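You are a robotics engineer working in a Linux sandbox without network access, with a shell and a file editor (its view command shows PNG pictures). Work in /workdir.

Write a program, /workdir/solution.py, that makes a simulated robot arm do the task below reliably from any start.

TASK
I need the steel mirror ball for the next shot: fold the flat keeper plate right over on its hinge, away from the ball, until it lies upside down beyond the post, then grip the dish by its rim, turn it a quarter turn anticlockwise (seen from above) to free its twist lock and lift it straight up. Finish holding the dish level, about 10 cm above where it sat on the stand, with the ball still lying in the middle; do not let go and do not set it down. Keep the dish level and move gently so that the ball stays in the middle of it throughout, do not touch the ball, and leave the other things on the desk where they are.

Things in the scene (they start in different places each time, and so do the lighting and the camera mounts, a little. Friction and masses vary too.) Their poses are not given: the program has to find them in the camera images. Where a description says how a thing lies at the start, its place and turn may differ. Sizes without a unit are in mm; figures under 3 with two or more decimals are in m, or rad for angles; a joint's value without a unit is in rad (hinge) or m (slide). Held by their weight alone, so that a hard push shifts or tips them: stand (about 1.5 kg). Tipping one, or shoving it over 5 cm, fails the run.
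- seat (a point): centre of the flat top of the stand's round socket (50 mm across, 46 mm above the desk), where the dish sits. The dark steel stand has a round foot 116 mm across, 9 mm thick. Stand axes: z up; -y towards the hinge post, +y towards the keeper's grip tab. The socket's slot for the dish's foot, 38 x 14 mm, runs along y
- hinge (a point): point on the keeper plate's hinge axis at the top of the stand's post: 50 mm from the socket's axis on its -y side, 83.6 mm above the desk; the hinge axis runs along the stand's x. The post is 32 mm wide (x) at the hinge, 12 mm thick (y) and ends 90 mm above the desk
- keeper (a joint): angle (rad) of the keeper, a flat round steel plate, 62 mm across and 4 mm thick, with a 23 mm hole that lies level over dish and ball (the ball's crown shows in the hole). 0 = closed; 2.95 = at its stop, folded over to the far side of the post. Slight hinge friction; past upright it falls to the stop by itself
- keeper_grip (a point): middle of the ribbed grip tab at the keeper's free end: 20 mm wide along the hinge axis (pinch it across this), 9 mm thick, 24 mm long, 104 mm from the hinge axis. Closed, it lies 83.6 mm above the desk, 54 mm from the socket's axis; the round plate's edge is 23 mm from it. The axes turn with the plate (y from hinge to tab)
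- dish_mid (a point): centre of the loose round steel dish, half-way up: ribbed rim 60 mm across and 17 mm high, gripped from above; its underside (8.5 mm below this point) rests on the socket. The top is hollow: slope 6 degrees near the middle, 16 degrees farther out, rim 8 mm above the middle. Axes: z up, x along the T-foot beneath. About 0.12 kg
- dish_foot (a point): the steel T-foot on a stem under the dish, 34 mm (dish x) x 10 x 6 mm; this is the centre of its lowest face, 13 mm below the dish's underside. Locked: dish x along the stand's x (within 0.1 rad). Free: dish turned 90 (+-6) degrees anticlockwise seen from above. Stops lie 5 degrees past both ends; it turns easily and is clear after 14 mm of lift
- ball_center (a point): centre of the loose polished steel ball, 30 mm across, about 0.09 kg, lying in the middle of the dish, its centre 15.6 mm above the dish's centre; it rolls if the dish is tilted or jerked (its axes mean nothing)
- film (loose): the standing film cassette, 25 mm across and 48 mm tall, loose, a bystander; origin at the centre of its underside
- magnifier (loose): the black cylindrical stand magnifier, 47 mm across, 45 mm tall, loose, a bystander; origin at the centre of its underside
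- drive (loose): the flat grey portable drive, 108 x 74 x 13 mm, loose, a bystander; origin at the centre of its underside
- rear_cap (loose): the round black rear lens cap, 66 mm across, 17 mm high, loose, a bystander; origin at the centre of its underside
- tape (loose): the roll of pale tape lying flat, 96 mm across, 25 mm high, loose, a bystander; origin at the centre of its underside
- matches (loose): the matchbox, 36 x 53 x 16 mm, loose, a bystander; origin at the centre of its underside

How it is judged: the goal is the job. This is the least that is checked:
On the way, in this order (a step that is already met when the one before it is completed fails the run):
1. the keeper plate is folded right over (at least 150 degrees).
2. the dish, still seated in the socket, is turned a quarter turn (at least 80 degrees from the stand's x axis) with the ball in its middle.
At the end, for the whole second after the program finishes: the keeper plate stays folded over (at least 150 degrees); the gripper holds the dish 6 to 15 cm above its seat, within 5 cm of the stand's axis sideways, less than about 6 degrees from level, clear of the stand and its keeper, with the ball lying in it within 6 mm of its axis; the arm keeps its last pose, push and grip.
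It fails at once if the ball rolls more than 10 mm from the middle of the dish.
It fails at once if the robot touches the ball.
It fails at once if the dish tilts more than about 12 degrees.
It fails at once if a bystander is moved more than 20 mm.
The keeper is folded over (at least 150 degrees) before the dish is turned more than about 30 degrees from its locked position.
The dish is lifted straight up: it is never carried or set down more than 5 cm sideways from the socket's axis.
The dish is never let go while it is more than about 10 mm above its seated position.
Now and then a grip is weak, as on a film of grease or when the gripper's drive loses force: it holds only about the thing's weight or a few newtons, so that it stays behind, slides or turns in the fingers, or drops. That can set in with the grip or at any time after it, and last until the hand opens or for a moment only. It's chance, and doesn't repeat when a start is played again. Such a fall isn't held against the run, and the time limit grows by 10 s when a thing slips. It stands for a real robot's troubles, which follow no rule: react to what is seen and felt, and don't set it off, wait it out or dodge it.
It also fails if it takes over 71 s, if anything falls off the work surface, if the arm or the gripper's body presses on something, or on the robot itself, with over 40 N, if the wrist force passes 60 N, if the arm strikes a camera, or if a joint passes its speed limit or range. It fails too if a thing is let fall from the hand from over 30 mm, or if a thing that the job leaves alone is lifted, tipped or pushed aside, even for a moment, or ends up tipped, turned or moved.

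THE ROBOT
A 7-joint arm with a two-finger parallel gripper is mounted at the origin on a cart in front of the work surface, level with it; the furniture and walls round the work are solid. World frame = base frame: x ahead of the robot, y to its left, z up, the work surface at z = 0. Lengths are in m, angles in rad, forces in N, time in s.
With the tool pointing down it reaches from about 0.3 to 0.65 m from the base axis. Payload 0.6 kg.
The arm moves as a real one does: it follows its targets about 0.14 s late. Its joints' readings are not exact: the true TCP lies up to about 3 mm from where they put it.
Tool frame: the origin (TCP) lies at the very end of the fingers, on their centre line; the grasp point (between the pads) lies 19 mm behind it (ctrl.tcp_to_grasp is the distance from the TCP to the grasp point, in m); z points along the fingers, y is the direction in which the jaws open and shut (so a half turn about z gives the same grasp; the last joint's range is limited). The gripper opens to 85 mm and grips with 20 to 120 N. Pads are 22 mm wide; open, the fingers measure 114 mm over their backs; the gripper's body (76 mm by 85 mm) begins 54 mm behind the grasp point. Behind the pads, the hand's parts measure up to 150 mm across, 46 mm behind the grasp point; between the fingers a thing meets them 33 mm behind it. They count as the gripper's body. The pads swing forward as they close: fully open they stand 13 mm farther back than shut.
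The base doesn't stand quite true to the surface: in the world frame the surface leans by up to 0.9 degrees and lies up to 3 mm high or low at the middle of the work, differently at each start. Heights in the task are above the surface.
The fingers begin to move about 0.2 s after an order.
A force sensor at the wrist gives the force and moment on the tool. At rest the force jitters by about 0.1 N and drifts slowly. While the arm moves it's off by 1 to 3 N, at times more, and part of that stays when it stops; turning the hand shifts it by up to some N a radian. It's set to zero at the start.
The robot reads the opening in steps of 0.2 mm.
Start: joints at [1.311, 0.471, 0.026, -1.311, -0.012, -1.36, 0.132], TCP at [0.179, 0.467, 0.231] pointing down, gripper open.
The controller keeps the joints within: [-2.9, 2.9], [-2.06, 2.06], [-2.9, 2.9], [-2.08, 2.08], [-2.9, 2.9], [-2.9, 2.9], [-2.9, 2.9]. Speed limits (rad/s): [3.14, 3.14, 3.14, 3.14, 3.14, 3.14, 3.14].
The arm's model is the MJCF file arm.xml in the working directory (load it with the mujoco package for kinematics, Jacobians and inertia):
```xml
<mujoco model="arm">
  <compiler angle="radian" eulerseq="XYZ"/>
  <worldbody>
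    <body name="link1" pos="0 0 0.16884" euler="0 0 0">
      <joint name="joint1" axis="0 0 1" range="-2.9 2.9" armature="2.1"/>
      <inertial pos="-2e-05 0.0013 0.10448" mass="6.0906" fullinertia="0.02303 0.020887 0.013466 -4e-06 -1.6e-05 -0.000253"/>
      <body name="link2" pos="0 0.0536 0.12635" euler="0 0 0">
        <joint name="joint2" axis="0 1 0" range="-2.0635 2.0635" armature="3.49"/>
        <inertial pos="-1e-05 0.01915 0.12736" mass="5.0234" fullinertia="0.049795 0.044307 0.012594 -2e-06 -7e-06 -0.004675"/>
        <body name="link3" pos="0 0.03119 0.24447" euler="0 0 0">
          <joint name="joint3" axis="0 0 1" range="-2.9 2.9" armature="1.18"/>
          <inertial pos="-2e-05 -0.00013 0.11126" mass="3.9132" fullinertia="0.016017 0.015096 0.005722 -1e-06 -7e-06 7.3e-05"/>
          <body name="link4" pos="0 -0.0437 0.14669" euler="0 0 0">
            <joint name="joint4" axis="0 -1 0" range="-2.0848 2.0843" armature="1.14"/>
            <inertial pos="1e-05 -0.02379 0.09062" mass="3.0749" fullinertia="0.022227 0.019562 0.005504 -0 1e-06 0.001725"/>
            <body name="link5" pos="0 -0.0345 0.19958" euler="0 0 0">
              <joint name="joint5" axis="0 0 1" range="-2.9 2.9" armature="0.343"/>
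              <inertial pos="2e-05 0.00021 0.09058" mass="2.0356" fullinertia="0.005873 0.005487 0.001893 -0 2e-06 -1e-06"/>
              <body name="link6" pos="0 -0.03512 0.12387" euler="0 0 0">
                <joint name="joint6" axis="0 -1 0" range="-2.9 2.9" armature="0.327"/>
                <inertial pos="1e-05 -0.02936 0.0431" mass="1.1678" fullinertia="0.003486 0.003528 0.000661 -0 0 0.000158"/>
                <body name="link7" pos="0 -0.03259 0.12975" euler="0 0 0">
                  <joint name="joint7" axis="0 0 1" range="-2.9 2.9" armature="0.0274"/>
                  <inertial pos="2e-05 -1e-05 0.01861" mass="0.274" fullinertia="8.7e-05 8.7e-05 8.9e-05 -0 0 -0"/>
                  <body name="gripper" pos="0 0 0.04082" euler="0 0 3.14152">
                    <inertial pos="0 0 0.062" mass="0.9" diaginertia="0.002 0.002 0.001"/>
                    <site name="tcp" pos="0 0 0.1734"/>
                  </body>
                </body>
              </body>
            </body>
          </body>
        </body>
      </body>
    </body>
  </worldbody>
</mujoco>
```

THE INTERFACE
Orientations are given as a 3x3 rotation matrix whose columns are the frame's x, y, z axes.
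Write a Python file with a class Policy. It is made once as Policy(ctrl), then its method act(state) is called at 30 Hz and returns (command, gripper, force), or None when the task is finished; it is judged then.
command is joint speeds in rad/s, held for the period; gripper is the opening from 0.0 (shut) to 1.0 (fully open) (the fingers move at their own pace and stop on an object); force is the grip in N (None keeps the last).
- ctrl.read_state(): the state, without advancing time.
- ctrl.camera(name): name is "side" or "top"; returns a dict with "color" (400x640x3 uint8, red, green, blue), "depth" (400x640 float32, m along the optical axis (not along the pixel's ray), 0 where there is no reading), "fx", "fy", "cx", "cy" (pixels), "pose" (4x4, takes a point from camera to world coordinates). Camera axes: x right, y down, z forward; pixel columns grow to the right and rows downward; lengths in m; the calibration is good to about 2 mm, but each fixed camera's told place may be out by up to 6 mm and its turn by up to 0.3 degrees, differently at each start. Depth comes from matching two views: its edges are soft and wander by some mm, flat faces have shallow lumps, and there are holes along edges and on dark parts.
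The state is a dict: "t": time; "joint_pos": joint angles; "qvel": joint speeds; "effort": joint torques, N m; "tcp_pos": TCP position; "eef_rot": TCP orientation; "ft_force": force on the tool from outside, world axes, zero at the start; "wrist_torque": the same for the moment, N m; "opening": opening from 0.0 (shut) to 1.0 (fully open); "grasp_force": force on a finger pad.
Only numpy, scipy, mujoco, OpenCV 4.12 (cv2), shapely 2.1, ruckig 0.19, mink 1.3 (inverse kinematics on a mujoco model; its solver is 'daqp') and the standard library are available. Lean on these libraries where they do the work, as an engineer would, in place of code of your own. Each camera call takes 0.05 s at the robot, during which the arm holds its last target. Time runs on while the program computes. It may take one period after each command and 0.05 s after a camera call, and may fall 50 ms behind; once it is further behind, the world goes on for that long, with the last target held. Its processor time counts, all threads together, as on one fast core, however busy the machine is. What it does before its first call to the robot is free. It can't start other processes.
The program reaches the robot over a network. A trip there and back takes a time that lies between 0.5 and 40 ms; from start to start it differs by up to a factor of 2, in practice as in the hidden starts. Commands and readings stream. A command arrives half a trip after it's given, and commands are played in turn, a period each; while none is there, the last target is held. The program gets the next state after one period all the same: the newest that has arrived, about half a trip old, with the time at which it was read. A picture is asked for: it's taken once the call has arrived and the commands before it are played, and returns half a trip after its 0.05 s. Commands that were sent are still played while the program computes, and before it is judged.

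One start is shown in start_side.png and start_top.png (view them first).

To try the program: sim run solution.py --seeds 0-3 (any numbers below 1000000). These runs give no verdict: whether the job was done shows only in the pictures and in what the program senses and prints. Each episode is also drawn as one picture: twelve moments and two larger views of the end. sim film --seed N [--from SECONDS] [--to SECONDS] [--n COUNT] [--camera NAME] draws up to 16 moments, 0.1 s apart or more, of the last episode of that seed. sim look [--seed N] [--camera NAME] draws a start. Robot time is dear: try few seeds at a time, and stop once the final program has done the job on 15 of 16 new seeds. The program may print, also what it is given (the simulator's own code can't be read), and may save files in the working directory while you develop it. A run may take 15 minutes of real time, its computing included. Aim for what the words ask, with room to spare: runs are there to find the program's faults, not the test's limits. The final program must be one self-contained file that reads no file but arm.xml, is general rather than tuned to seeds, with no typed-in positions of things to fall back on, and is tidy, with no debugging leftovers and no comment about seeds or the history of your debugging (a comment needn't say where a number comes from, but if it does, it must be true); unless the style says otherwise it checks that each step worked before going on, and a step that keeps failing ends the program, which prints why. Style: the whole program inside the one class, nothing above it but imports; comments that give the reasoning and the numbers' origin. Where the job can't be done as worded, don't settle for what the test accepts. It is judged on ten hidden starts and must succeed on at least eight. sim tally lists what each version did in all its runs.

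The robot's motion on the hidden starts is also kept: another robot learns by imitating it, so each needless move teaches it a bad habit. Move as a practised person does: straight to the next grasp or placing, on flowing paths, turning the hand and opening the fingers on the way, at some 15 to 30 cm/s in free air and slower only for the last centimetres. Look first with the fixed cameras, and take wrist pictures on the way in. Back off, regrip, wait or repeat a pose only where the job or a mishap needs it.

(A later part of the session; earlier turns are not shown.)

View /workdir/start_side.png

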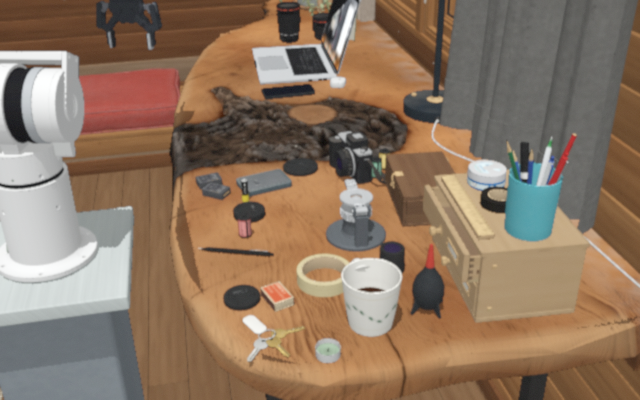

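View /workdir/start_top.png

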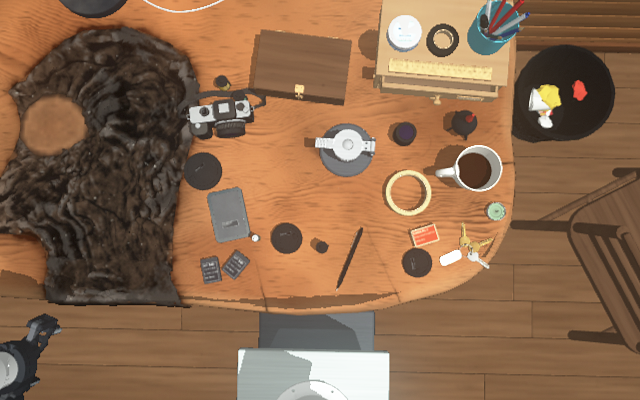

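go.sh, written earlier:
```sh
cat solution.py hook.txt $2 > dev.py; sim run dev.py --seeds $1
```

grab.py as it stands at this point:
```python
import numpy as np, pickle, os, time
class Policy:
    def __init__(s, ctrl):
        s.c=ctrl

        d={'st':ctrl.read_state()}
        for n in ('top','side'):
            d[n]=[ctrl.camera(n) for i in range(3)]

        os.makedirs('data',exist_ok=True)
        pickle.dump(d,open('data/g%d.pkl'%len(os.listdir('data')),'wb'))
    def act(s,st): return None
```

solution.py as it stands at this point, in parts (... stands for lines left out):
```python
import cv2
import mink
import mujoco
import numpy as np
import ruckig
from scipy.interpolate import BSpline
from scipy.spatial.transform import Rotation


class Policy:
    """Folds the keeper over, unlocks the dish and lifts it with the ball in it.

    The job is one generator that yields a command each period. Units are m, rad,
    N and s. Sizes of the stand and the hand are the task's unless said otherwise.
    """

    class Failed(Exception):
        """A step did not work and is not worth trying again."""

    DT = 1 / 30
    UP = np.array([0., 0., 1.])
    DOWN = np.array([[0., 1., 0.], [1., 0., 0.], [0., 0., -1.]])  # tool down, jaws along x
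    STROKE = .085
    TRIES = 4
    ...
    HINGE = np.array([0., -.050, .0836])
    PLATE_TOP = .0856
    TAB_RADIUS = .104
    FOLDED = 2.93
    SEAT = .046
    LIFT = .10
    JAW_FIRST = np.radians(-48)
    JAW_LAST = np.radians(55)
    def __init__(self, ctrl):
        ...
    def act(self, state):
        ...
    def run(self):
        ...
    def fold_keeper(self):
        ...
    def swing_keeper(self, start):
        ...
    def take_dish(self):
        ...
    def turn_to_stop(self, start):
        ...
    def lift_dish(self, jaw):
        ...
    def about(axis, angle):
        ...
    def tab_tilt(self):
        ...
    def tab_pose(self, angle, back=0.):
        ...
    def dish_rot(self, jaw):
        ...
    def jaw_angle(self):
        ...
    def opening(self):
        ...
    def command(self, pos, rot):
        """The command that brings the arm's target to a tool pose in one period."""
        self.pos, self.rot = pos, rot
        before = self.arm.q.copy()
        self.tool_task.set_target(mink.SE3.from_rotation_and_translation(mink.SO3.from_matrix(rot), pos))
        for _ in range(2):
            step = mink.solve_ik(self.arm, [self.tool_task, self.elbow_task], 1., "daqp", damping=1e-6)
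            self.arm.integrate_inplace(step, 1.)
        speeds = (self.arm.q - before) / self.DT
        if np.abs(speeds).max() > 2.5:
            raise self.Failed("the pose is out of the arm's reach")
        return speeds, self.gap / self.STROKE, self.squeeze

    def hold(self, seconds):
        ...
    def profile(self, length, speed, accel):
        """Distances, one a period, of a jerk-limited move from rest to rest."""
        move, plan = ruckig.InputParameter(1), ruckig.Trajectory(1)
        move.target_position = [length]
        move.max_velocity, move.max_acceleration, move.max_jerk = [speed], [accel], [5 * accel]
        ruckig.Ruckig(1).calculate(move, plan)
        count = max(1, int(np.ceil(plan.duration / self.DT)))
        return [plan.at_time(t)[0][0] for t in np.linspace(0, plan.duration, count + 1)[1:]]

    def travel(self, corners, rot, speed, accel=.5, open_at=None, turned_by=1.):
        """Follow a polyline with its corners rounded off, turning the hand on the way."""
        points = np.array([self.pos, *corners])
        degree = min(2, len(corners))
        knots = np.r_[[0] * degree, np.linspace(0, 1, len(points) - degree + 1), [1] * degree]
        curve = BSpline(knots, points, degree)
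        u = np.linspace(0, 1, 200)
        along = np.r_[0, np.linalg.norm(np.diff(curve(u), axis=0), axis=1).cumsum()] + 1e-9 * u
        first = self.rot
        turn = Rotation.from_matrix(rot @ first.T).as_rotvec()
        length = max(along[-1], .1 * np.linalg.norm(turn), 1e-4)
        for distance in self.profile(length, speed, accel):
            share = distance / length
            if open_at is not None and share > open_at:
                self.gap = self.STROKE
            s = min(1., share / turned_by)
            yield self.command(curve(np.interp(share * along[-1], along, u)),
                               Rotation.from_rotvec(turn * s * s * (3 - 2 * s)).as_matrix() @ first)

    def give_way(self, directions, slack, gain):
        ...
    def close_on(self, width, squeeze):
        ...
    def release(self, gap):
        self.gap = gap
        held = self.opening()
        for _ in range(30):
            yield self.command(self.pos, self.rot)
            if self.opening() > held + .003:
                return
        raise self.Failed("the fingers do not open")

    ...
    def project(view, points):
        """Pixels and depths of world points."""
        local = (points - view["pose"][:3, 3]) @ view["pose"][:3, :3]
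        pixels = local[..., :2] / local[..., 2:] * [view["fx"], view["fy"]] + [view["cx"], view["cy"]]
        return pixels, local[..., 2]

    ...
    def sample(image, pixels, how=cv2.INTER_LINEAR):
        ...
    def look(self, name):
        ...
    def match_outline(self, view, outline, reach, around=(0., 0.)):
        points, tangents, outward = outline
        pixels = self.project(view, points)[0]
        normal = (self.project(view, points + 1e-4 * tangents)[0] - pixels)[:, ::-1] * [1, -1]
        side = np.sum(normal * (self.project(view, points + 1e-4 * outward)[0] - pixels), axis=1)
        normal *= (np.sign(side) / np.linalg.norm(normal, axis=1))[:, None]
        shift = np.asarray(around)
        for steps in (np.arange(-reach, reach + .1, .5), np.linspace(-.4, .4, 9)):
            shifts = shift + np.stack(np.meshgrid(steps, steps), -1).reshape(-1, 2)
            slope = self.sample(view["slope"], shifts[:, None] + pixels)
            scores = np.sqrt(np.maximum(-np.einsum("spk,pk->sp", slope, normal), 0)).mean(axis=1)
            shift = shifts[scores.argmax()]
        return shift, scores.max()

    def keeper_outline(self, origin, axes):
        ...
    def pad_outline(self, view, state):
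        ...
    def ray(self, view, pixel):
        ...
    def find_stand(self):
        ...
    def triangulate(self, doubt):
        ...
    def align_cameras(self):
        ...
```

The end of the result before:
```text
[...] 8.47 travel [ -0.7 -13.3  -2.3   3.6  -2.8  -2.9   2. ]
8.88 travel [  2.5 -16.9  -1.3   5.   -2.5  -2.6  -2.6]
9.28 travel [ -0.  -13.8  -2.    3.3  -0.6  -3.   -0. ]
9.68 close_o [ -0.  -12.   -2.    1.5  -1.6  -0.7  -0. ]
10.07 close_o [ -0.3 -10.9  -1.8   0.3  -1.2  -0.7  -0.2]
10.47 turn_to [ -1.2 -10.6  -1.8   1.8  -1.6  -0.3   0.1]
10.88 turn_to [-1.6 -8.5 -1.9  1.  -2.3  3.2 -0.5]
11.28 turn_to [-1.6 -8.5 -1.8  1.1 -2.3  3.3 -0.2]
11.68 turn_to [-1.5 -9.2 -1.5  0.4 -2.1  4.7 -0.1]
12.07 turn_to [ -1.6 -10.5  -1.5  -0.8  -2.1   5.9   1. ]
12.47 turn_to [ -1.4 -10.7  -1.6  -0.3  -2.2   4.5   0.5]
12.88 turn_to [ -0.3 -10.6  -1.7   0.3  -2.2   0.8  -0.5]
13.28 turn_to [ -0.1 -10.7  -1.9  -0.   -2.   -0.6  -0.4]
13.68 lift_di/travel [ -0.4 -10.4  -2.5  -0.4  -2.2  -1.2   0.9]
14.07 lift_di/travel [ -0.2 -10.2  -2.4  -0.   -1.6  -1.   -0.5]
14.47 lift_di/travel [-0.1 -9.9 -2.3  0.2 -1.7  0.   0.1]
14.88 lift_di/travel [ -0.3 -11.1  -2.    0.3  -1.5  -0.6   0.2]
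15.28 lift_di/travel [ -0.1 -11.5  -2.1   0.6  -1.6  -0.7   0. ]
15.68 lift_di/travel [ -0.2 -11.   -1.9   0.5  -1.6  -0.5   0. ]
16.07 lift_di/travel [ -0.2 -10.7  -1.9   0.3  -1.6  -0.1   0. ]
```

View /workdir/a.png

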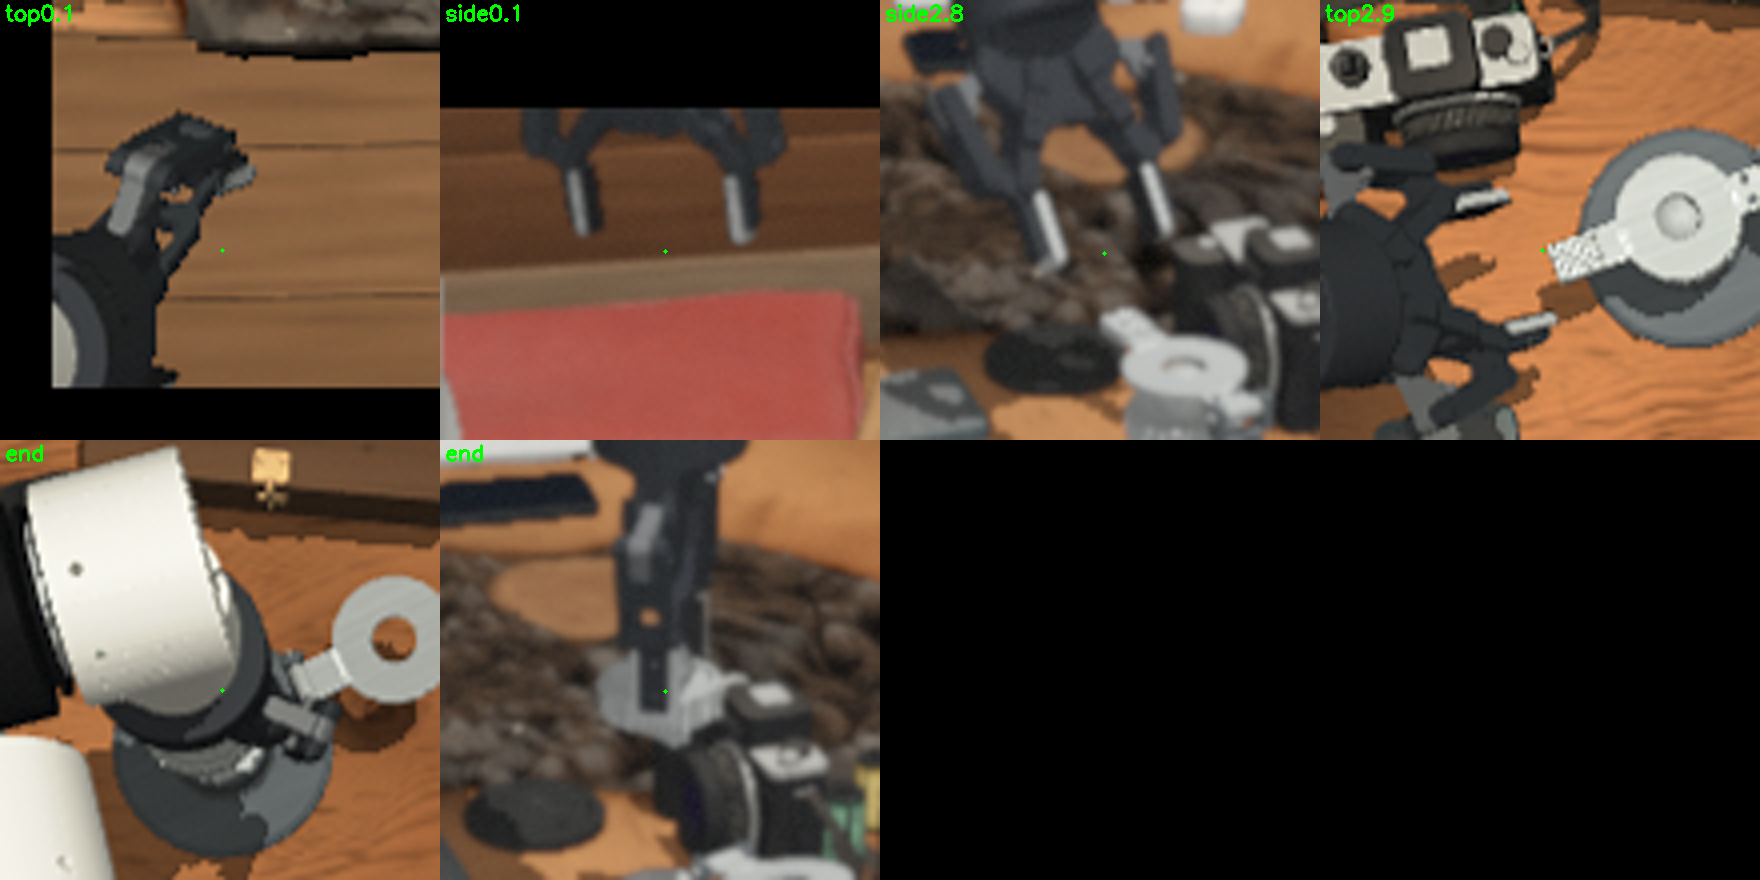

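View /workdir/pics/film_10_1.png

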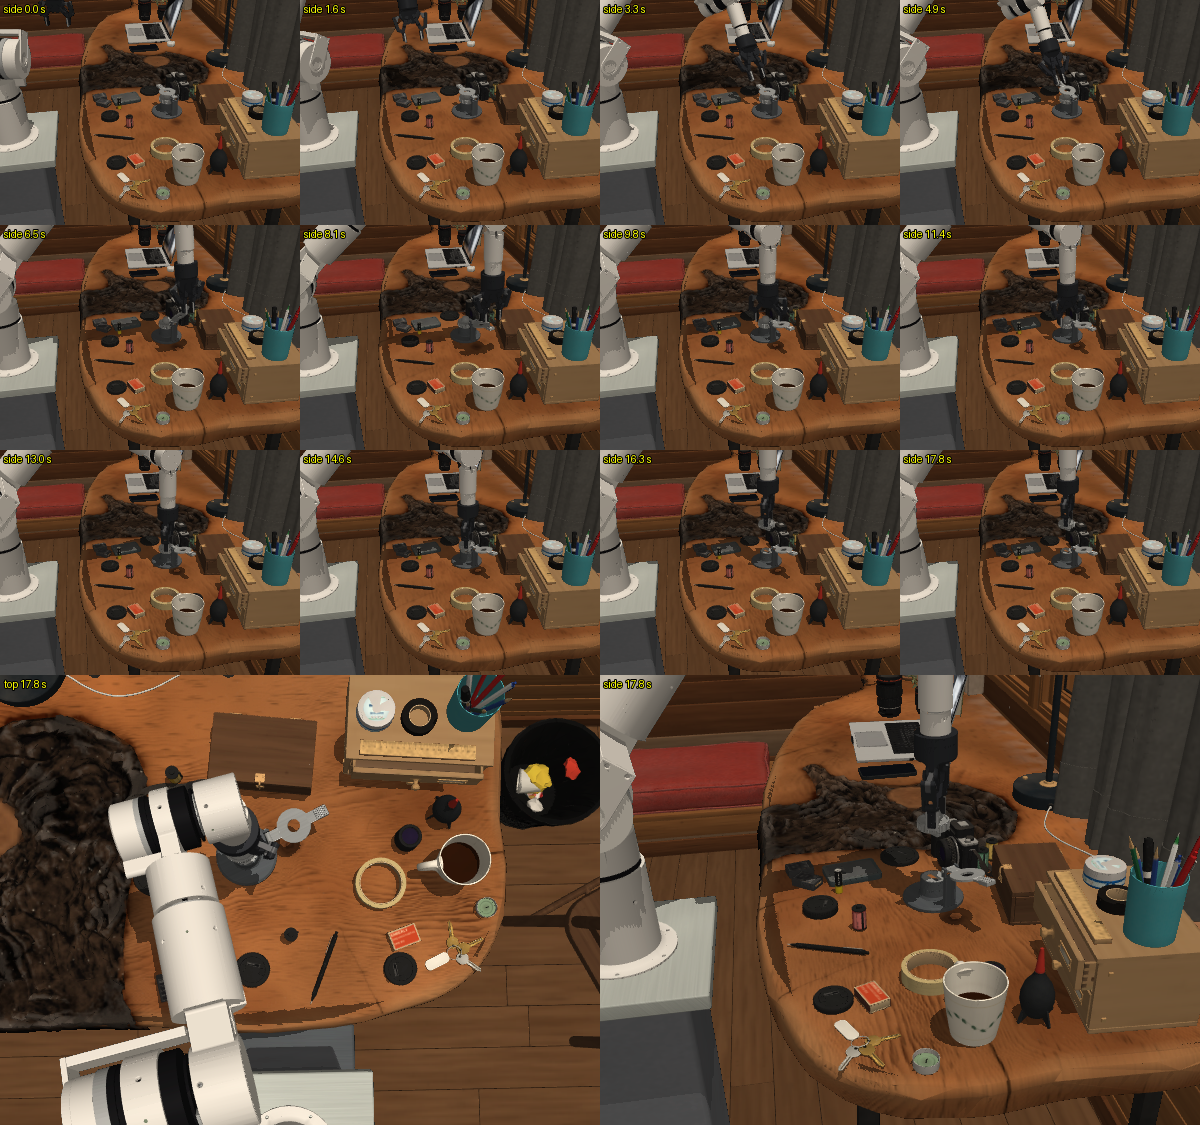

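```bash
cd /workdir; cat > solution.py <<'E'
import cv2
import mink
import mujoco
import numpy as np
import ruckig
from scipy.interpolate import BSpline
from scipy.spatial.transform import Rotation


class Policy:
    """Folds the keeper over, unlocks the dish and lifts it with the ball in it.

    The job is one generator that yields a command each period. Units are m, rad,
    N and s. Sizes of the stand and the hand are the task's unless said otherwise.
    """

    class Failed(Exception):
        """A step did not work and trying it again would not help."""

    DT = 1 / 30
    UP = np.array([0., 0., 1.])
    DOWN = np.array([[0., 1., 0.], [1., 0., 0.], [0., 0., -1.]])  # tool down, jaws along x
    STROKE = .085
    TRIES = 4  # of each grip; a retry takes under 10 s, which is what a slip adds to the limit

    # Stand frame: origin on the desk under the socket, +y towards the keeper's tab.
    HINGE = np.array([0., -.050, .0836])
    PLATE_TOP = .0856  # hinge height plus half the plate
    TAB_RADIUS, TAB_WIDTH = .104, .020
    FOLDED = 2.93  # 2 mm short of the stop at the tab, so the keeper is laid down, not dropped
    DISH_WIDTH = .060
    BALL_HEIGHT = .0701  # seat 46 + half the dish 8.5 + 15.6 mm
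    LIFT = .10

    # TCP height for the dish. At its width the pads stand 5 mm back, so they cover
    # 15 mm of the 17 mm rim and the palm stays 10 mm above the ball.
    GRIP_HEIGHT = .043
    # The post lies between the fingers at both ends of the turn. Jaw angles from the
    # stand's x: the first leaves 42 degrees to the post for the open finger, the last
    # leaves 35 for the shut one and allows the 100 degrees from stop to stop.
    JAW_FIRST, JAW_LAST = np.radians(-48), np.radians(55)

    def __init__(self, ctrl):
        self.ctrl = ctrl
        cv2.setNumThreads(1)
        model = mujoco.MjModel.from_xml_path("arm.xml")
        self.arm = mink.Configuration(model)
        self.tool_task = mink.FrameTask("tcp", "site", position_cost=1., orientation_cost=.3)
        # Seven joints for six freedoms: keeping joint 3 still keeps the elbow up.
        self.elbow_task = mink.PostureTask(model, cost=1e-4 + .02 * (np.arange(7) == 2))
        self.gap, self.squeeze = self.STROKE, 20.
        self.job = self.run()

    def act(self, state):
        self.state = state
        try:
            return next(self.job, None)
        except self.Failed as why:
            print(f"Stopped at {state['t']:.1f} s: {why}.")
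            return None

    # ------------------------------------------------------------------ the job

    def run(self):
        self.adopt(self.state)
        self.elbow_task.set_target(self.state["joint_pos"])
        self.find_stand()
        yield from self.fold_keeper()
        yield from self.take_dish()
        print(f"Done at {self.state['t']:.1f} s: keeper folded over, dish held "
              f"{100 * self.dish_height():.1f} cm above its seat.")

    def fold_keeper(self):
        # The hand comes in leaning, which shows its pads to both cameras 4 cm from the tab.
        self.tilt = self.tab_tilt()
        pos, rot = self.tab_pose(0., back=.04)
        self.gap = .055
        yield from self.travel([pos + .08 * self.UP - .05 * rot[:, 2], pos], rot, .30)
        yield from self.hold(.1)
        self.align_cameras()
        # A joint may sag by 0.01 rad at the start and recover once it moves. With the
        # arm at rest here, its readings say where the targets really are.
        self.adopt(self.ctrl.read_state())
        angle, path = 0., []
        for _ in range(self.TRIES):
            self.gap = self.TAB_WIDTH + .016
            pos, rot = self.tab_pose(angle)
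            yield from self.travel([*path, pos - .015 * rot[:, 2], pos], rot, .15)
            # The least grip there is: the tab has to pivot between the pads.
            if not (yield from self.close_on(self.TAB_WIDTH, 20.)):
                yield from self.release(self.TAB_WIDTH + .016)
                if self.missed:
                    raise self.Failed("the keeper's tab is not where it was seen")
                path = []
                continue
            held = yield from self.swing_keeper(angle)
            yield from self.release(.045)
            if held:
                return
            print(f"The tab slipped out at {self.state['t']:.1f} s.")
            # Out of the keeper's way; it falls shut, falls open or stays near upright.
            yield from self.travel([self.pos - .05 * self.rot[:, 2]], self.rot, .15)
            angle = self.keeper_angle()
            if angle > np.radians(155):
                return
            path = [self.tab_pose(angle, back=.06)[0]]
        raise self.Failed("the keeper's tab keeps slipping out of the fingers")

    def swing_keeper(self, start):
        """Carry the tab round the hinge. True if it is still between the pads at the end."""
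        shift = self.pos - self.tab_pose(start)[0]
        for arc in self.profile((self.FOLDED - start) * self.TAB_RADIUS, .15, .25):
            angle = start + arc / self.TAB_RADIUS
            # The hinge allows no motion along its axis or along the plate: yield there,
            # well before the stand (15 N of weight) slides.
            radial = self.axes @ [0, np.cos(angle), np.sin(angle)]
            shift += self.give_way([self.axes[:, 0], radial], 2., .001)
            pos, rot = self.tab_pose(angle)
            yield self.command(pos + shift, rot)
            if not self.between_pads(self.TAB_WIDTH):
                return False
        yield from self.hold(.1)
        return self.between_pads(self.TAB_WIDTH)

    def take_dish(self):
        # Up off the tab, over the keeper and the post, and plumb for the last 6 cm.
        self.seat = self.origin + self.GRIP_HEIGHT * self.UP
        over = self.seat + .10 * self.UP
        rise = np.r_[self.pos[:2], max(over[2], self.pos[2])]
        jaw, wide = self.JAW_FIRST, self.DISH_WIDTH + .020
        yield from self.travel([rise, over, self.seat + .02 * self.UP, self.seat], self.dish_rot(jaw), .20,
                               gap=wide, turned_by=.7)
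        untouched = True
        for _ in range(self.TRIES):
            if (yield from self.close_on(self.DISH_WIDTH, 60.)):
                unlocked = yield from self.turn_to_stop(jaw, untouched)
                untouched = False
                if unlocked and (yield from self.lift_dish()):
                    return
                # An unlocked dish needs only a short turn to feel its stop again.
                jaw = np.radians(20) if unlocked else self.JAW_FIRST
            elif self.missed:
                raise self.Failed("the dish is not where it should be")
            print(f"The grip on the dish was weak at {self.state['t']:.1f} s.")
            yield from self.release(wide)
            if self.dish_height() > .04:
                yield from self.travel([over], self.rot, .15)
                if not self.ball_in_view(self.origin + self.BALL_HEIGHT * self.UP):
                    raise self.Failed("the dish fell and is not back in its socket with the ball")
            yield from self.travel([self.seat], self.dish_rot(jaw), .15)
        raise self.Failed("the dish keeps slipping in the fingers")

    def turn_to_stop(self, start, untouched):
        """Turn the dish until its stop is felt, which also shows that it did turn."""
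        jaw, speed = start, 0.
        while jaw < self.JAW_LAST and self.firm():
            # Turning was measured at about 0.03 N m; the stop gives three times that.
            if self.tare_twist - self.state["wrist_torque"][2] > .10:
                # The stop lies 5 degrees past the middle of the slot.
                self.seat = self.pos
                yield from self.travel([self.pos], self.dish_rot(self.jaw_angle() - np.radians(4.5)), .05)
                return True
            # A locked dish has at least 89 degrees to go; a regripped one may stop anywhere.
            wanted = np.interp(jaw - start, np.radians([68, 90]), [1., .22]) if untouched else .3
            speed = min(wanted, speed + 3. * self.DT)
            jaw += speed * self.DT
            # Yielding lets the hand turn about the socket's axis rather than its own.
            yield self.command(self.pos + self.give_way(np.eye(3), 1.5, .0015), self.dish_rot(jaw))
        if jaw > np.radians(45):  # make room to open beside the post
            yield from self.travel([self.pos], self.dish_rot(np.radians(45)), .05)
        return False

    def lift_dish(self):
        """Lift straight up. If it fails, the dish is either in its socket or out of the hand."""
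        # 0.1 m/s^2 adds 1 % to the load and is slow enough at first to feel a caught foot.
        heights = self.profile(self.LIFT, .12, .1)
        for height in heights + [self.LIFT] * 10:
            yield self.command(self.seat + height * self.UP, self.rot)
            if not self.between_pads(self.DISH_WIDTH):
                yield from self.coast()
                return False
            # Dish and ball weigh 2 N and the sensor may be off by 3 N.
            caught = height < .02 and self.tare[2] - self.state["ft_force"][2] > 7.
            if caught or not self.firm():
                yield from self.put_back()
                return False
        if self.ball_in_view(self.origin + (self.BALL_HEIGHT + self.dish_height()) * self.UP) is False:
            raise self.Failed("the ball is not in the dish")
        return True

    def put_back(self):
        """Go back down the way the dish came, until it sits in the socket."""
        yield from self.coast()
        top = self.pos
        for drop in self.profile(top[2] - self.seat[2], .15, .3):
            yield self.command(top - drop * self.UP, self.rot)
            if not self.between_pads(self.DISH_WIDTH):
                yield from self.coast()
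                return
            if self.state["ft_force"][2] - self.tare[2] > 6.:  # early if it slid down the pads
                break
        yield from self.hold(.2)
        # A foot that missed the slot leaves the dish 13 mm up, where it must not be let go.
        if self.dish_height() > .010:
            raise self.Failed("the slipping dish does not go back into its socket")

    # ---------------------------------------------------------- poses and senses

    @staticmethod
    def about(axis, angle):
        return Rotation.from_euler(axis, angle).as_matrix()

    def tab_tilt(self):
        """The hand's lean at the shut tab: 35 degrees, less where the arm would be stretched."""
        for tilt in np.radians(np.arange(35, 10, -2)):
            # From arm.xml: wrist 0.34 behind the TCP, shoulder 0.295 up, 0.715 between at most.
            wrist = self.origin + self.axes @ [0, .054 + .34 * np.sin(tilt), .0836 + .34 * np.cos(tilt)]
            if np.linalg.norm(wrist - .295 * self.UP) < .67:
                break
        return tilt

    def tab_pose(self, angle, back=0.):
        """Tool pose on the tab at a keeper angle; the hand comes upright as the keeper opens."""
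        rot = self.axes @ self.about("x", self.tilt * (angle / self.FOLDED - 1)) @ self.DOWN
        tab = self.HINGE + self.TAB_RADIUS * np.array([0, np.cos(angle), np.sin(angle)])
        # Tips 11 mm past the tab's middle: their corners miss the plate, 23 mm from it.
        return self.origin + self.axes @ tab + (.011 - back) * rot[:, 2], rot

    def dish_rot(self, jaw):
        return self.axes @ self.about("z", jaw) @ self.DOWN

    def jaw_angle(self):
        x, y, _ = self.state["eef_rot"][:, 1] @ self.axes
        return np.arctan2(y, x)

    def dish_height(self):
        return self.state["tcp_pos"][2] - self.seat[2]

    def opening(self):
        return self.state["opening"] * self.STROKE

    def between_pads(self, width):
        """The fingers flex, so a held thing reads up to 7 % narrower than it is."""
        return .93 * width - .004 < self.opening() < width + .004

    def firm(self):
        return self.state["grasp_force"] > .6 * self.squeeze

    # ------------------------------------------------------------------- motion

    def adopt(self, state):
        """Take the measured pose as the arm's target."""
        self.arm.update(state["joint_pos"])
        self.pos, self.rot, self.velocity = state["tcp_pos"], state["eef_rot"], np.zeros(3)

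    def command(self, pos, rot):
        """The command that brings the arm's target to a tool pose in one period."""
        self.pos, self.rot, self.velocity = pos, rot, (pos - self.pos) / self.DT
        before = self.arm.q.copy()
        self.tool_task.set_target(mink.SE3.from_rotation_and_translation(mink.SO3.from_matrix(rot), pos))
        for _ in range(2):
            step = mink.solve_ik(self.arm, [self.tool_task, self.elbow_task], 1., "daqp", damping=1e-6)
            self.arm.integrate_inplace(step, 1.)
        speeds = (self.arm.q - before) / self.DT
        if np.abs(speeds).max() > 2.8:  # the limit is 3.14
            raise self.Failed("the stand is out of the arm's reach")
        return speeds, self.gap / self.STROKE, self.squeeze

    def hold(self, seconds):
        for _ in range(round(seconds / self.DT)):
            yield self.command(self.pos, self.rot)

    def coast(self):
        """Come to rest at 1 m/s^2."""
        velocity = self.velocity
        for share in np.linspace(1, 0, int(np.linalg.norm(velocity) / self.DT) + 2)[1:-1]:
            yield self.command(self.pos + share * velocity * self.DT, self.rot)

    def profile(self, length, speed, accel):
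        """Distances, one a period, of a jerk-limited move from rest to rest."""
        move, plan = ruckig.InputParameter(1), ruckig.Trajectory(1)
        move.target_position = [length]
        move.max_velocity, move.max_acceleration, move.max_jerk = [speed], [accel], [5 * accel]
        ruckig.Ruckig(1).calculate(move, plan)
        count = max(1, int(np.ceil(plan.duration / self.DT)))
        return [plan.at_time(t)[0][0] for t in np.linspace(0, plan.duration, count + 1)[1:]]

    def travel(self, corners, rot, speed, gap=None, turned_by=1.):
        """Follow a polyline with its corners rounded off, turning the hand on the way.

        The turn is over by the share `turned_by` of the way. The fingers open to
        `gap` once the hand is 3 cm clear of where it was.
        """
        points = np.array([self.pos, *corners])
        degree = min(2, len(corners))
        knots = np.r_[[0] * degree, np.linspace(0, 1, len(points) - degree + 1), [1] * degree]
        curve = BSpline(knots, points, degree)
        u = np.linspace(0, 1, 200)
        along = np.r_[0, np.linalg.norm(np.diff(curve(u), axis=0), axis=1).cumsum()]
        first = self.rot
        turn = Rotation.from_matrix(rot @ first.T).as_rotvec()
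        length = max(along[-1], .1 * np.linalg.norm(turn), 1e-4)  # a radian counts as 10 cm
        for distance in self.profile(length, speed, .5):
            if gap is not None and distance > .03:
                self.gap = gap
            s = min(1., distance / length / turned_by)
            yield self.command(curve(np.interp(distance / length * along[-1], along, u)),
                               Rotation.from_rotvec(turn * s * s * (3 - 2 * s)).as_matrix() @ first)

    def give_way(self, directions, slack, gain):
        """One period's step along the force on the hand that exceeds `slack` newtons.

        Gains (m/s per N) stay low because the arm answers 0.14 s late.
        """
        directions = np.asarray(directions)
        force = directions @ (self.state["ft_force"] - self.tare)
        excess = force - np.clip(force, -slack, slack)
        return np.clip(gain * excess, -.015, .015) @ directions * self.DT

    def close_on(self, width, squeeze):
        """Close gently on a thing, centring on it. True if the grip is firm."""
        self.squeeze = squeeze
        # Only a fifth and 4 mm past its width: fingers that lose the dish stop short of the ball.
        shut = .8 * width - .004
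        readings, waited = [], 0.
        while waited < .5 and not self.firm():
            self.gap = max(shut, self.gap - (.07 if self.gap > width + .008 else .035) * self.DT)
            waited += self.DT * (self.gap == shut)
            if len(readings) < 9:  # the arm has settled and the fingers do not touch yet
                readings.append([*self.state["ft_force"], self.state["wrist_torque"][2]])
                *self.tare, self.tare_twist = np.mean(readings[-4:], axis=0)
            yield self.command(self.pos + self.give_way([self.rot[:, 1]], .7, .002), self.rot)
        self.gap = shut
        self.missed = not self.between_pads(width)
        return self.firm() and not self.missed

    def release(self, gap):
        self.gap = gap
        clear = min(self.opening() + .005, gap - .002)
        for _ in range(30):
            yield self.command(self.pos, self.rot)
            if self.opening() > clear:
                return
        raise self.Failed("the fingers do not open")

    # ------------------------------------------------------------------- vision

    @staticmethod
    def project(view, points):
        """Pixels and depths of world points."""
        local = (points - view["pose"][:3, 3]) @ view["pose"][:3, :3]
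        pixels = local[..., :2] / local[..., 2:] * [view["fx"], view["fy"]] + [view["cx"], view["cy"]]
        return pixels, local[..., 2]

    @staticmethod
    def sample(image, pixels, how=cv2.INTER_LINEAR):
        return cv2.remap(image, np.float32(pixels), None, how)

    def look(self, name):
        view = dict(self.ctrl.camera(name))
        # The darkest colour channel sets the steel and the pads off from the orange wood.
        pale = cv2.GaussianBlur(np.float32(np.minimum.reduce(cv2.split(view["color"]))), (0, 0), .6)
        view["slope"] = cv2.merge([cv2.Sobel(pale, -1, *d, scale=1 / 8) for d in ((1, 0), (0, 1))])
        return view

    def match_outline(self, view, outline, reach):
        """The pixel shift, within `reach`, that lays an outline on a pale shape, and its score.

        The outline is (points, tangents, outward directions). The score is the mean root
        of the fall in brightness across it, so that one bright edge cannot outvote the rest.
        """
        points, tangents, outward = outline
        pixels = self.project(view, points)[0]
        normal = (self.project(view, points + 1e-4 * tangents)[0] - pixels)[:, ::-1] * [1, -1]
        side = np.sum(normal * (self.project(view, points + 1e-4 * outward)[0] - pixels), axis=1)
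        normal *= (np.sign(side) / np.linalg.norm(normal, axis=1))[:, None]
        shift = np.zeros(2)
        for steps in (np.arange(-reach, reach + .1, .5), np.linspace(-.4, .4, 9)):
            shifts = shift + np.stack(np.meshgrid(steps, steps), -1).reshape(-1, 2)
            slope = self.sample(view["slope"], shifts[:, None] + pixels)
            scores = np.sqrt(np.maximum(-np.einsum("spk,pk->sp", slope, normal), 0)).mean(axis=1)
            shift = shifts[scores.argmax()]
        return shift, scores.max()

    def keeper_outline(self, origin, axes):
        """Top edges of the shut keeper: a disc on a bar that, in the pictures, is as wide as the tab."""
        rim = np.radians(np.r_[-60:61:6, 120:241:6])
        tab_top = self.HINGE[2] + .0045
        edge = [(.031 * np.cos(a), .031 * np.sin(a), self.PLATE_TOP, np.cos(a), np.sin(a)) for a in rim]
        edge += [(.010 * s, y, tab_top if y > .042 else self.PLATE_TOP, s, 0)
                 for s in (-1, 1) for y in np.r_[-44:-32:3, 34:65:3] / 1000]
        edge += [(x, .066, tab_top, 0, 1) for x in np.linspace(-.007, .007, 6)]
        edge = np.array(edge)
        outward = edge[:, 3:] @ axes[:, :2].T
        return origin + edge[:, :3] @ axes.T, np.cross(axes[:, 2], outward), outward

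    def pad_outline(self, view, state):
        """Edges of the pads' pale sides that face a camera: 37.5 by 7 mm in the pictures."""
        pos, rot, gap = state["tcp_pos"], state["eef_rot"], state["opening"] * self.STROKE
        face = .011 * np.sign((view["pose"][:3, 3] - pos) @ rot[:, 0])
        # The pads swing on a circle, here one that puts them 13 mm back when fully open.
        tip = np.sqrt(.0575 ** 2 - (gap / 2 - .0055) ** 2) - .0572
        edge = []
        for middle in (gap / 2 + .004, -gap / 2 - .004):
            for s in (-1, 1):
                edge += [(face, middle + .0035 * s, tip - z, s, 0) for z in np.linspace(.003, .0345, 8)]
                edge += [(face, middle + y, tip + .01875 * (s - 1), 0, s) for y in np.linspace(-.0015, .0015, 5)]
        edge = np.array(edge)
        outward = edge[:, 3:] @ rot[:, 1:].T
        return pos + edge[:, :3] @ rot.T, np.cross(rot[:, 0], outward), outward

    def find_stand(self):
        """Find the keeper's shape in the top depth picture, then its edges in both colour pictures."""
        top, side = self.look("top"), self.look("side")
        cell = .004  # of a map of what stands at the keeper's height within the arm's reach
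        x, y = np.meshgrid(np.arange(.2, .75, cell), np.arange(-.4, .4, cell), indexing="ij")
        level = np.stack([x, y, np.full_like(x, self.PLATE_TOP)], -1)
        pixels, depth = self.project(top, level)
        raised = np.float32(np.abs(self.sample(top["depth"], pixels, cv2.INTER_NEAREST) - depth) < .025)
        offsets = np.stack(np.meshgrid(*[np.arange(-20, 21) * cell] * 2, indexing="ij"), -1)
        found = []
        for yaw in np.radians(np.arange(-180, 180, 10)):
            x, y = np.moveaxis(offsets @ self.about("z", yaw)[:2, :2], -1, 0)
            plate = np.hypot(x, y) < .031
            bar = (abs(x) < .009) & (y > -.050) & (y < .066)
            post = (abs(x) < .016) & (abs(y + .050) < .006)
            match = cv2.matchTemplate(raised, np.float32(plate | bar | post), cv2.TM_CCOEFF_NORMED)
            _, score, _, (j, i) = cv2.minMaxLoc(match)
            found.append((score, yaw, i + 20, j + 20))
        score, yaw, i, j = max(found)
        if score < .7:  # the stand scores about 0.9
            raise self.Failed("no stand with a shut keeper is in view")

        origin = level[i, j] * [1, 1, 0]
        for steps in (np.arange(-8, 9, 2), np.linspace(-1.5, 1.5, 13)):
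            yaws = yaw + np.radians(steps)
            yaw = max(yaws, key=lambda a: self.match_outline(
                top, self.keeper_outline(origin, self.about("z", a)), 3)[1])
        self.axes = self.about("z", yaw)
        self.views, self.plate_pixel, self.pixel_error = {"top": top, "side": side}, {}, {}
        for name, reach in (("top", 3), ("side", 14)):  # each camera may be 7 pixels out
            shift, _ = self.match_outline(self.views[name], self.keeper_outline(origin, self.axes), reach)
            self.plate_pixel[name] = self.project(self.views[name], level[i, j])[0] + shift
        self.triangulate()

    def align_cameras(self):
        """Measure each camera's error against the hand, next to the stand.

        The cameras' told poses may be over 1 cm out at the stand and the TCP 3 mm. The
        pads' offset from where the joints put them holds both, and the stand shares it.
        """
        for name in ("side", "top"):
            view = self.look(name)
            shift, score = self.match_outline(view, self.pad_outline(view, self.ctrl.read_state()), 9)
            if score > 3.5:  # pads in plain view score 5 to 6; else the told pose has to do
                self.pixel_error[name] = shift
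        if self.triangulate() > 5.:
            raise self.Failed("the cameras disagree on where the stand is")

    def triangulate(self):
        """Place the stand from both lines of sight and its height. Returns the misfit in sigmas."""
        rows, sides = [self.UP[None] / .003], [[self.PLATE_TOP / .003]]  # the desk is 3 mm unsure
        for name, view in self.views.items():
            u, v = self.plate_pixel[name] - self.pixel_error.get(name, 0.)
            ray = view["pose"][:3, :3] @ [(u - view["cx"]) / view["fx"], (v - view["cy"]) / view["fy"], 1]
            sigma = .001 if name in self.pixel_error else .004
            across = (np.eye(3) - np.outer(ray, ray) / (ray @ ray)) / sigma
            rows.append(across)
            sides.append(across @ view["pose"][:3, 3])
        centre, misfit, *_ = np.linalg.lstsq(np.vstack(rows), np.concatenate(sides), rcond=None)
        self.origin = centre - self.PLATE_TOP * self.UP
        return np.sqrt(misfit[0])

    def depth_beyond(self, name, points):
        """How far past each point a camera sees now: negative if hidden, NaN without a reading."""
        view = self.look(name)
        pixels, depth = self.project(view, points)
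        seen = self.sample(view["depth"], pixels + self.pixel_error.get(name, 0.), cv2.INTER_NEAREST)
        return np.where(seen > 0, seen - depth, np.nan)

    def keeper_angle(self):
        """The angle at which most of the keeper is seen and the least of it is seen through."""
        ring = np.linspace(0, 2 * np.pi, 16, endpoint=False)
        x = np.r_[.021 * np.cos(ring), np.zeros(8)]
        r = np.r_[.050 + .021 * np.sin(ring), np.linspace(.082, .110, 8)]
        angles = np.linspace(0, 2.95, 60)
        local = np.stack([np.tile(x, (60, 1)), np.outer(np.cos(angles), r), np.outer(np.sin(angles), r)], -1)
        points = self.origin + (self.HINGE + local) @ self.axes.T
        beyond = np.hstack([self.depth_beyond(name, points) for name in self.views])
        scores = np.nansum(np.exp(-(beyond / .012) ** 2) - (beyond > .025), axis=1)
        if scores.max() < 6:
            raise self.Failed("the keeper slipped and cannot be seen")
        angle = angles[scores.argmax()]
        return angle if angle > .5 else 0.  # slight friction cannot hold it up that low

    def ball_in_view(self, centre):
        """Whether the side camera sees the ball at `centre`; None if a finger hides the place.

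        Lines of sight through the ball's upper half pass over the dish's far rim.
        """
        towards = self.views["side"]["pose"][:3, :3]
        x, y = np.meshgrid(np.linspace(-.006, .006, 5), np.linspace(-.009, -.003, 4))
        beyond = self.depth_beyond("side", centre + np.stack([x, y, np.full_like(x, -.012)], -1) @ towards.T)
        if np.mean(abs(beyond) < .02) > .5:
            return True
        return False if np.mean(beyond > .03) > .5 else None
E
cat > sm.py <<'E'
import pickle,sys,numpy as np,cv2
np.set_printoptions(precision=1,suppress=True,linewidth=220)
def proj(c,P):
    L=(P-c['pose'][:3,3])@c['pose'][:3,:3]
    return L[...,:2]/L[...,2:]*[c['fx'],c['fy']]+[c['cx'],c['cy']]
ims=[]
for i in range(int(sys.argv[1]),int(sys.argv[2])+1):
    log,pics,c,yaw=pickle.load(open(f'data/r{i}.pkl','rb'))
    S=np.array([[np.cos(yaw),-np.sin(yaw),0],[np.sin(yaw),np.cos(yaw),0],[0,0,1]])
    segs=[]
    for l in log:
        if not segs or segs[-1][0]['tag']!=l['tag']: segs.append([])
        segs[-1].append(l)
    print('== r',i)
    for s in segs:
        l=s[-1];e=l['eef_rot'][:,1]@S;F=np.array([x['ft_force'] for x in s]);Mz=np.array([x['wrist_torque'][2] for x in s])
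        print('  %-16s %5.2f'%(l['tag'],l['t']),'tcp',(l['tcp_pos']-c)@S*1e3,'cmd',(l['pos']-c)@S*1e3,'jaw %.1f'%np.degrees(np.arctan2(e[1],e[0])),'Fmax %.1f'%np.linalg.norm(F,axis=1).max(),'Fz %.1f'%F[-3:,2].mean(),'Mz med %.3f min %.3f end %.3f'%(np.median(Mz),Mz.min(),Mz[-1]),'op %.1f gf %.0f (min %.0f)'%(l['opening']*85,l['grasp_force'],min(x['grasp_force'] for x in s)))
    cs,st=pics['end'];cam=cs['side'];u,v=proj(cam,c+[0,0,.115]).astype(int)
    im=cv2.resize(np.pad(cam['color'],((100,100),(100,100),(0,0)))[v+30:v+165,u+50:u+160],None,fx=4,fy=4,interpolation=cv2.INTER_CUBIC);cv2.putText(im,f'r{i}',(5,20),0,.7,(0,255,0),2);ims.append(im)
ims+=[ims[0]*0]*(-len(ims)%4);cv2.imwrite("a.png",np.vstack([np.hstack(ims[i:i+4]) for i in range(0,len(ims),4)])[...,::-1])
E
python - <<'E'
s=open('/workdir/hook.txt').read()
s=s.replace("    def act(s,st):","""    def ball_in_view(s,c):
        r=super().ball_in_view(c); s.notes.append('ball %s'%r); return r
    def keeper_angle(s):
        r=super().keeper_angle(); s.notes.append('keeper %.2f'%r); return r
    def act(s,st):""").replace("np.round(s.origin*1e3,1)","np.round(s.origin*1e3,1).tolist()")
open('/workdir/hook.txt','w').write(s)
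E
sh go.sh 2-5; python sm.py 1 4
```

View /workdir/a.png

```text
seed 2: stopped at 0.11 s: the program stopped with an error, or used up its computing time (0.11 s)
  peaks (forces smoothed over 0.04 s; joint_speed as a share of its limit): {'wrist_N': 0.1, 'joint_speed': 0.0}
  printed:
    Traceback (most recent call last):
      File "/workdir/dev.py", line 535, in act
        r=super().act(st)
      File "/workdir/dev.py", line 57, in act
        return next(self.job, None)
      File "/workdir/dev.py", line 67, in run
        self.find_stand()
        ~~~~~~~~~~~~~~~^^
      File "/workdir/dev.py", line 444, in find_stand
        self.triangulate()
        ~~~~~~~~~~~~~~~~^^
    TypeError: Policy.triangulate() missing 1 required positional argument: 'd'
seed 3: stopped at 0.11 s: the program stopped with an error, or used up its computing time (0.11 s)
  peaks (forces smoothed over 0.04 s; joint_speed as a share of its limit): {'wrist_N': 0.21, 'joint_speed': 0.0}
  printed:
    Traceback (most recent call last):
      File "/workdir/dev.py", line 535, in act
        r=super().act(st)
      File "/workdir/dev.py", line 57, in act
        return next(self.job, None)
      File "/workdir/dev.py", line 67, in run
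        self.find_stand()
        ~~~~~~~~~~~~~~~^^
      File "/workdir/dev.py", line 444, in find_stand
        self.triangulate()
        ~~~~~~~~~~~~~~~~^^
    TypeError: Policy.triangulate() missing 1 required positional argument: 'd'
seed 4: stopped at 0.11 s: the program stopped with an error, or used up its computing time (0.11 s)
  peaks (forces smoothed over 0.04 s; joint_speed as a share of its limit): {'wrist_N': 0.11, 'joint_speed': 0.0}
  printed:
    Traceback (most recent call last):
      File "/workdir/dev.py", line 535, in act
        r=super().act(st)
      File "/workdir/dev.py", line 57, in act
        return next(self.job, None)
      File "/workdir/dev.py", line 67, in run
        self.find_stand()
        ~~~~~~~~~~~~~~~^^
      File "/workdir/dev.py", line 444, in find_stand
        self.triangulate()
        ~~~~~~~~~~~~~~~~^^
    TypeError: Policy.triangulate() missing 1 required positional argument: 'd'
seed 5: stopped at 0.11 s: the program stopped with an error, or used up its computing time (0.11 s)
  peaks (forces smoothed over 0.04 s; joint_speed as a share of its limit): {'wrist_N': 0.44, 'joint_speed': 0.0}
  printed:
    Traceback (most recent call last):
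      File "/workdir/dev.py", line 535, in act
        r=super().act(st)
      File "/workdir/dev.py", line 57, in act
        return next(self.job, None)
      File "/workdir/dev.py", line 67, in run
        self.find_stand()
        ~~~~~~~~~~~~~~~^^
      File "/workdir/dev.py", line 444, in find_stand
        self.triangulate()
        ~~~~~~~~~~~~~~~~^^
    TypeError: Policy.triangulate() missing 1 required positional argument: 'd'
4 run
Traceback (most recent call last):
  File "/workdir/sm.py", line 8, in <module>
    log,pics,c,yaw=pickle.load(open(f'data/r{i}.pkl','rb'))
                               ~~~~^^^^^^^^^^^^^^^^^^^^^^^
FileNotFoundError: [Errno 2] No such file or directory: 'data/r1.pkl'
```

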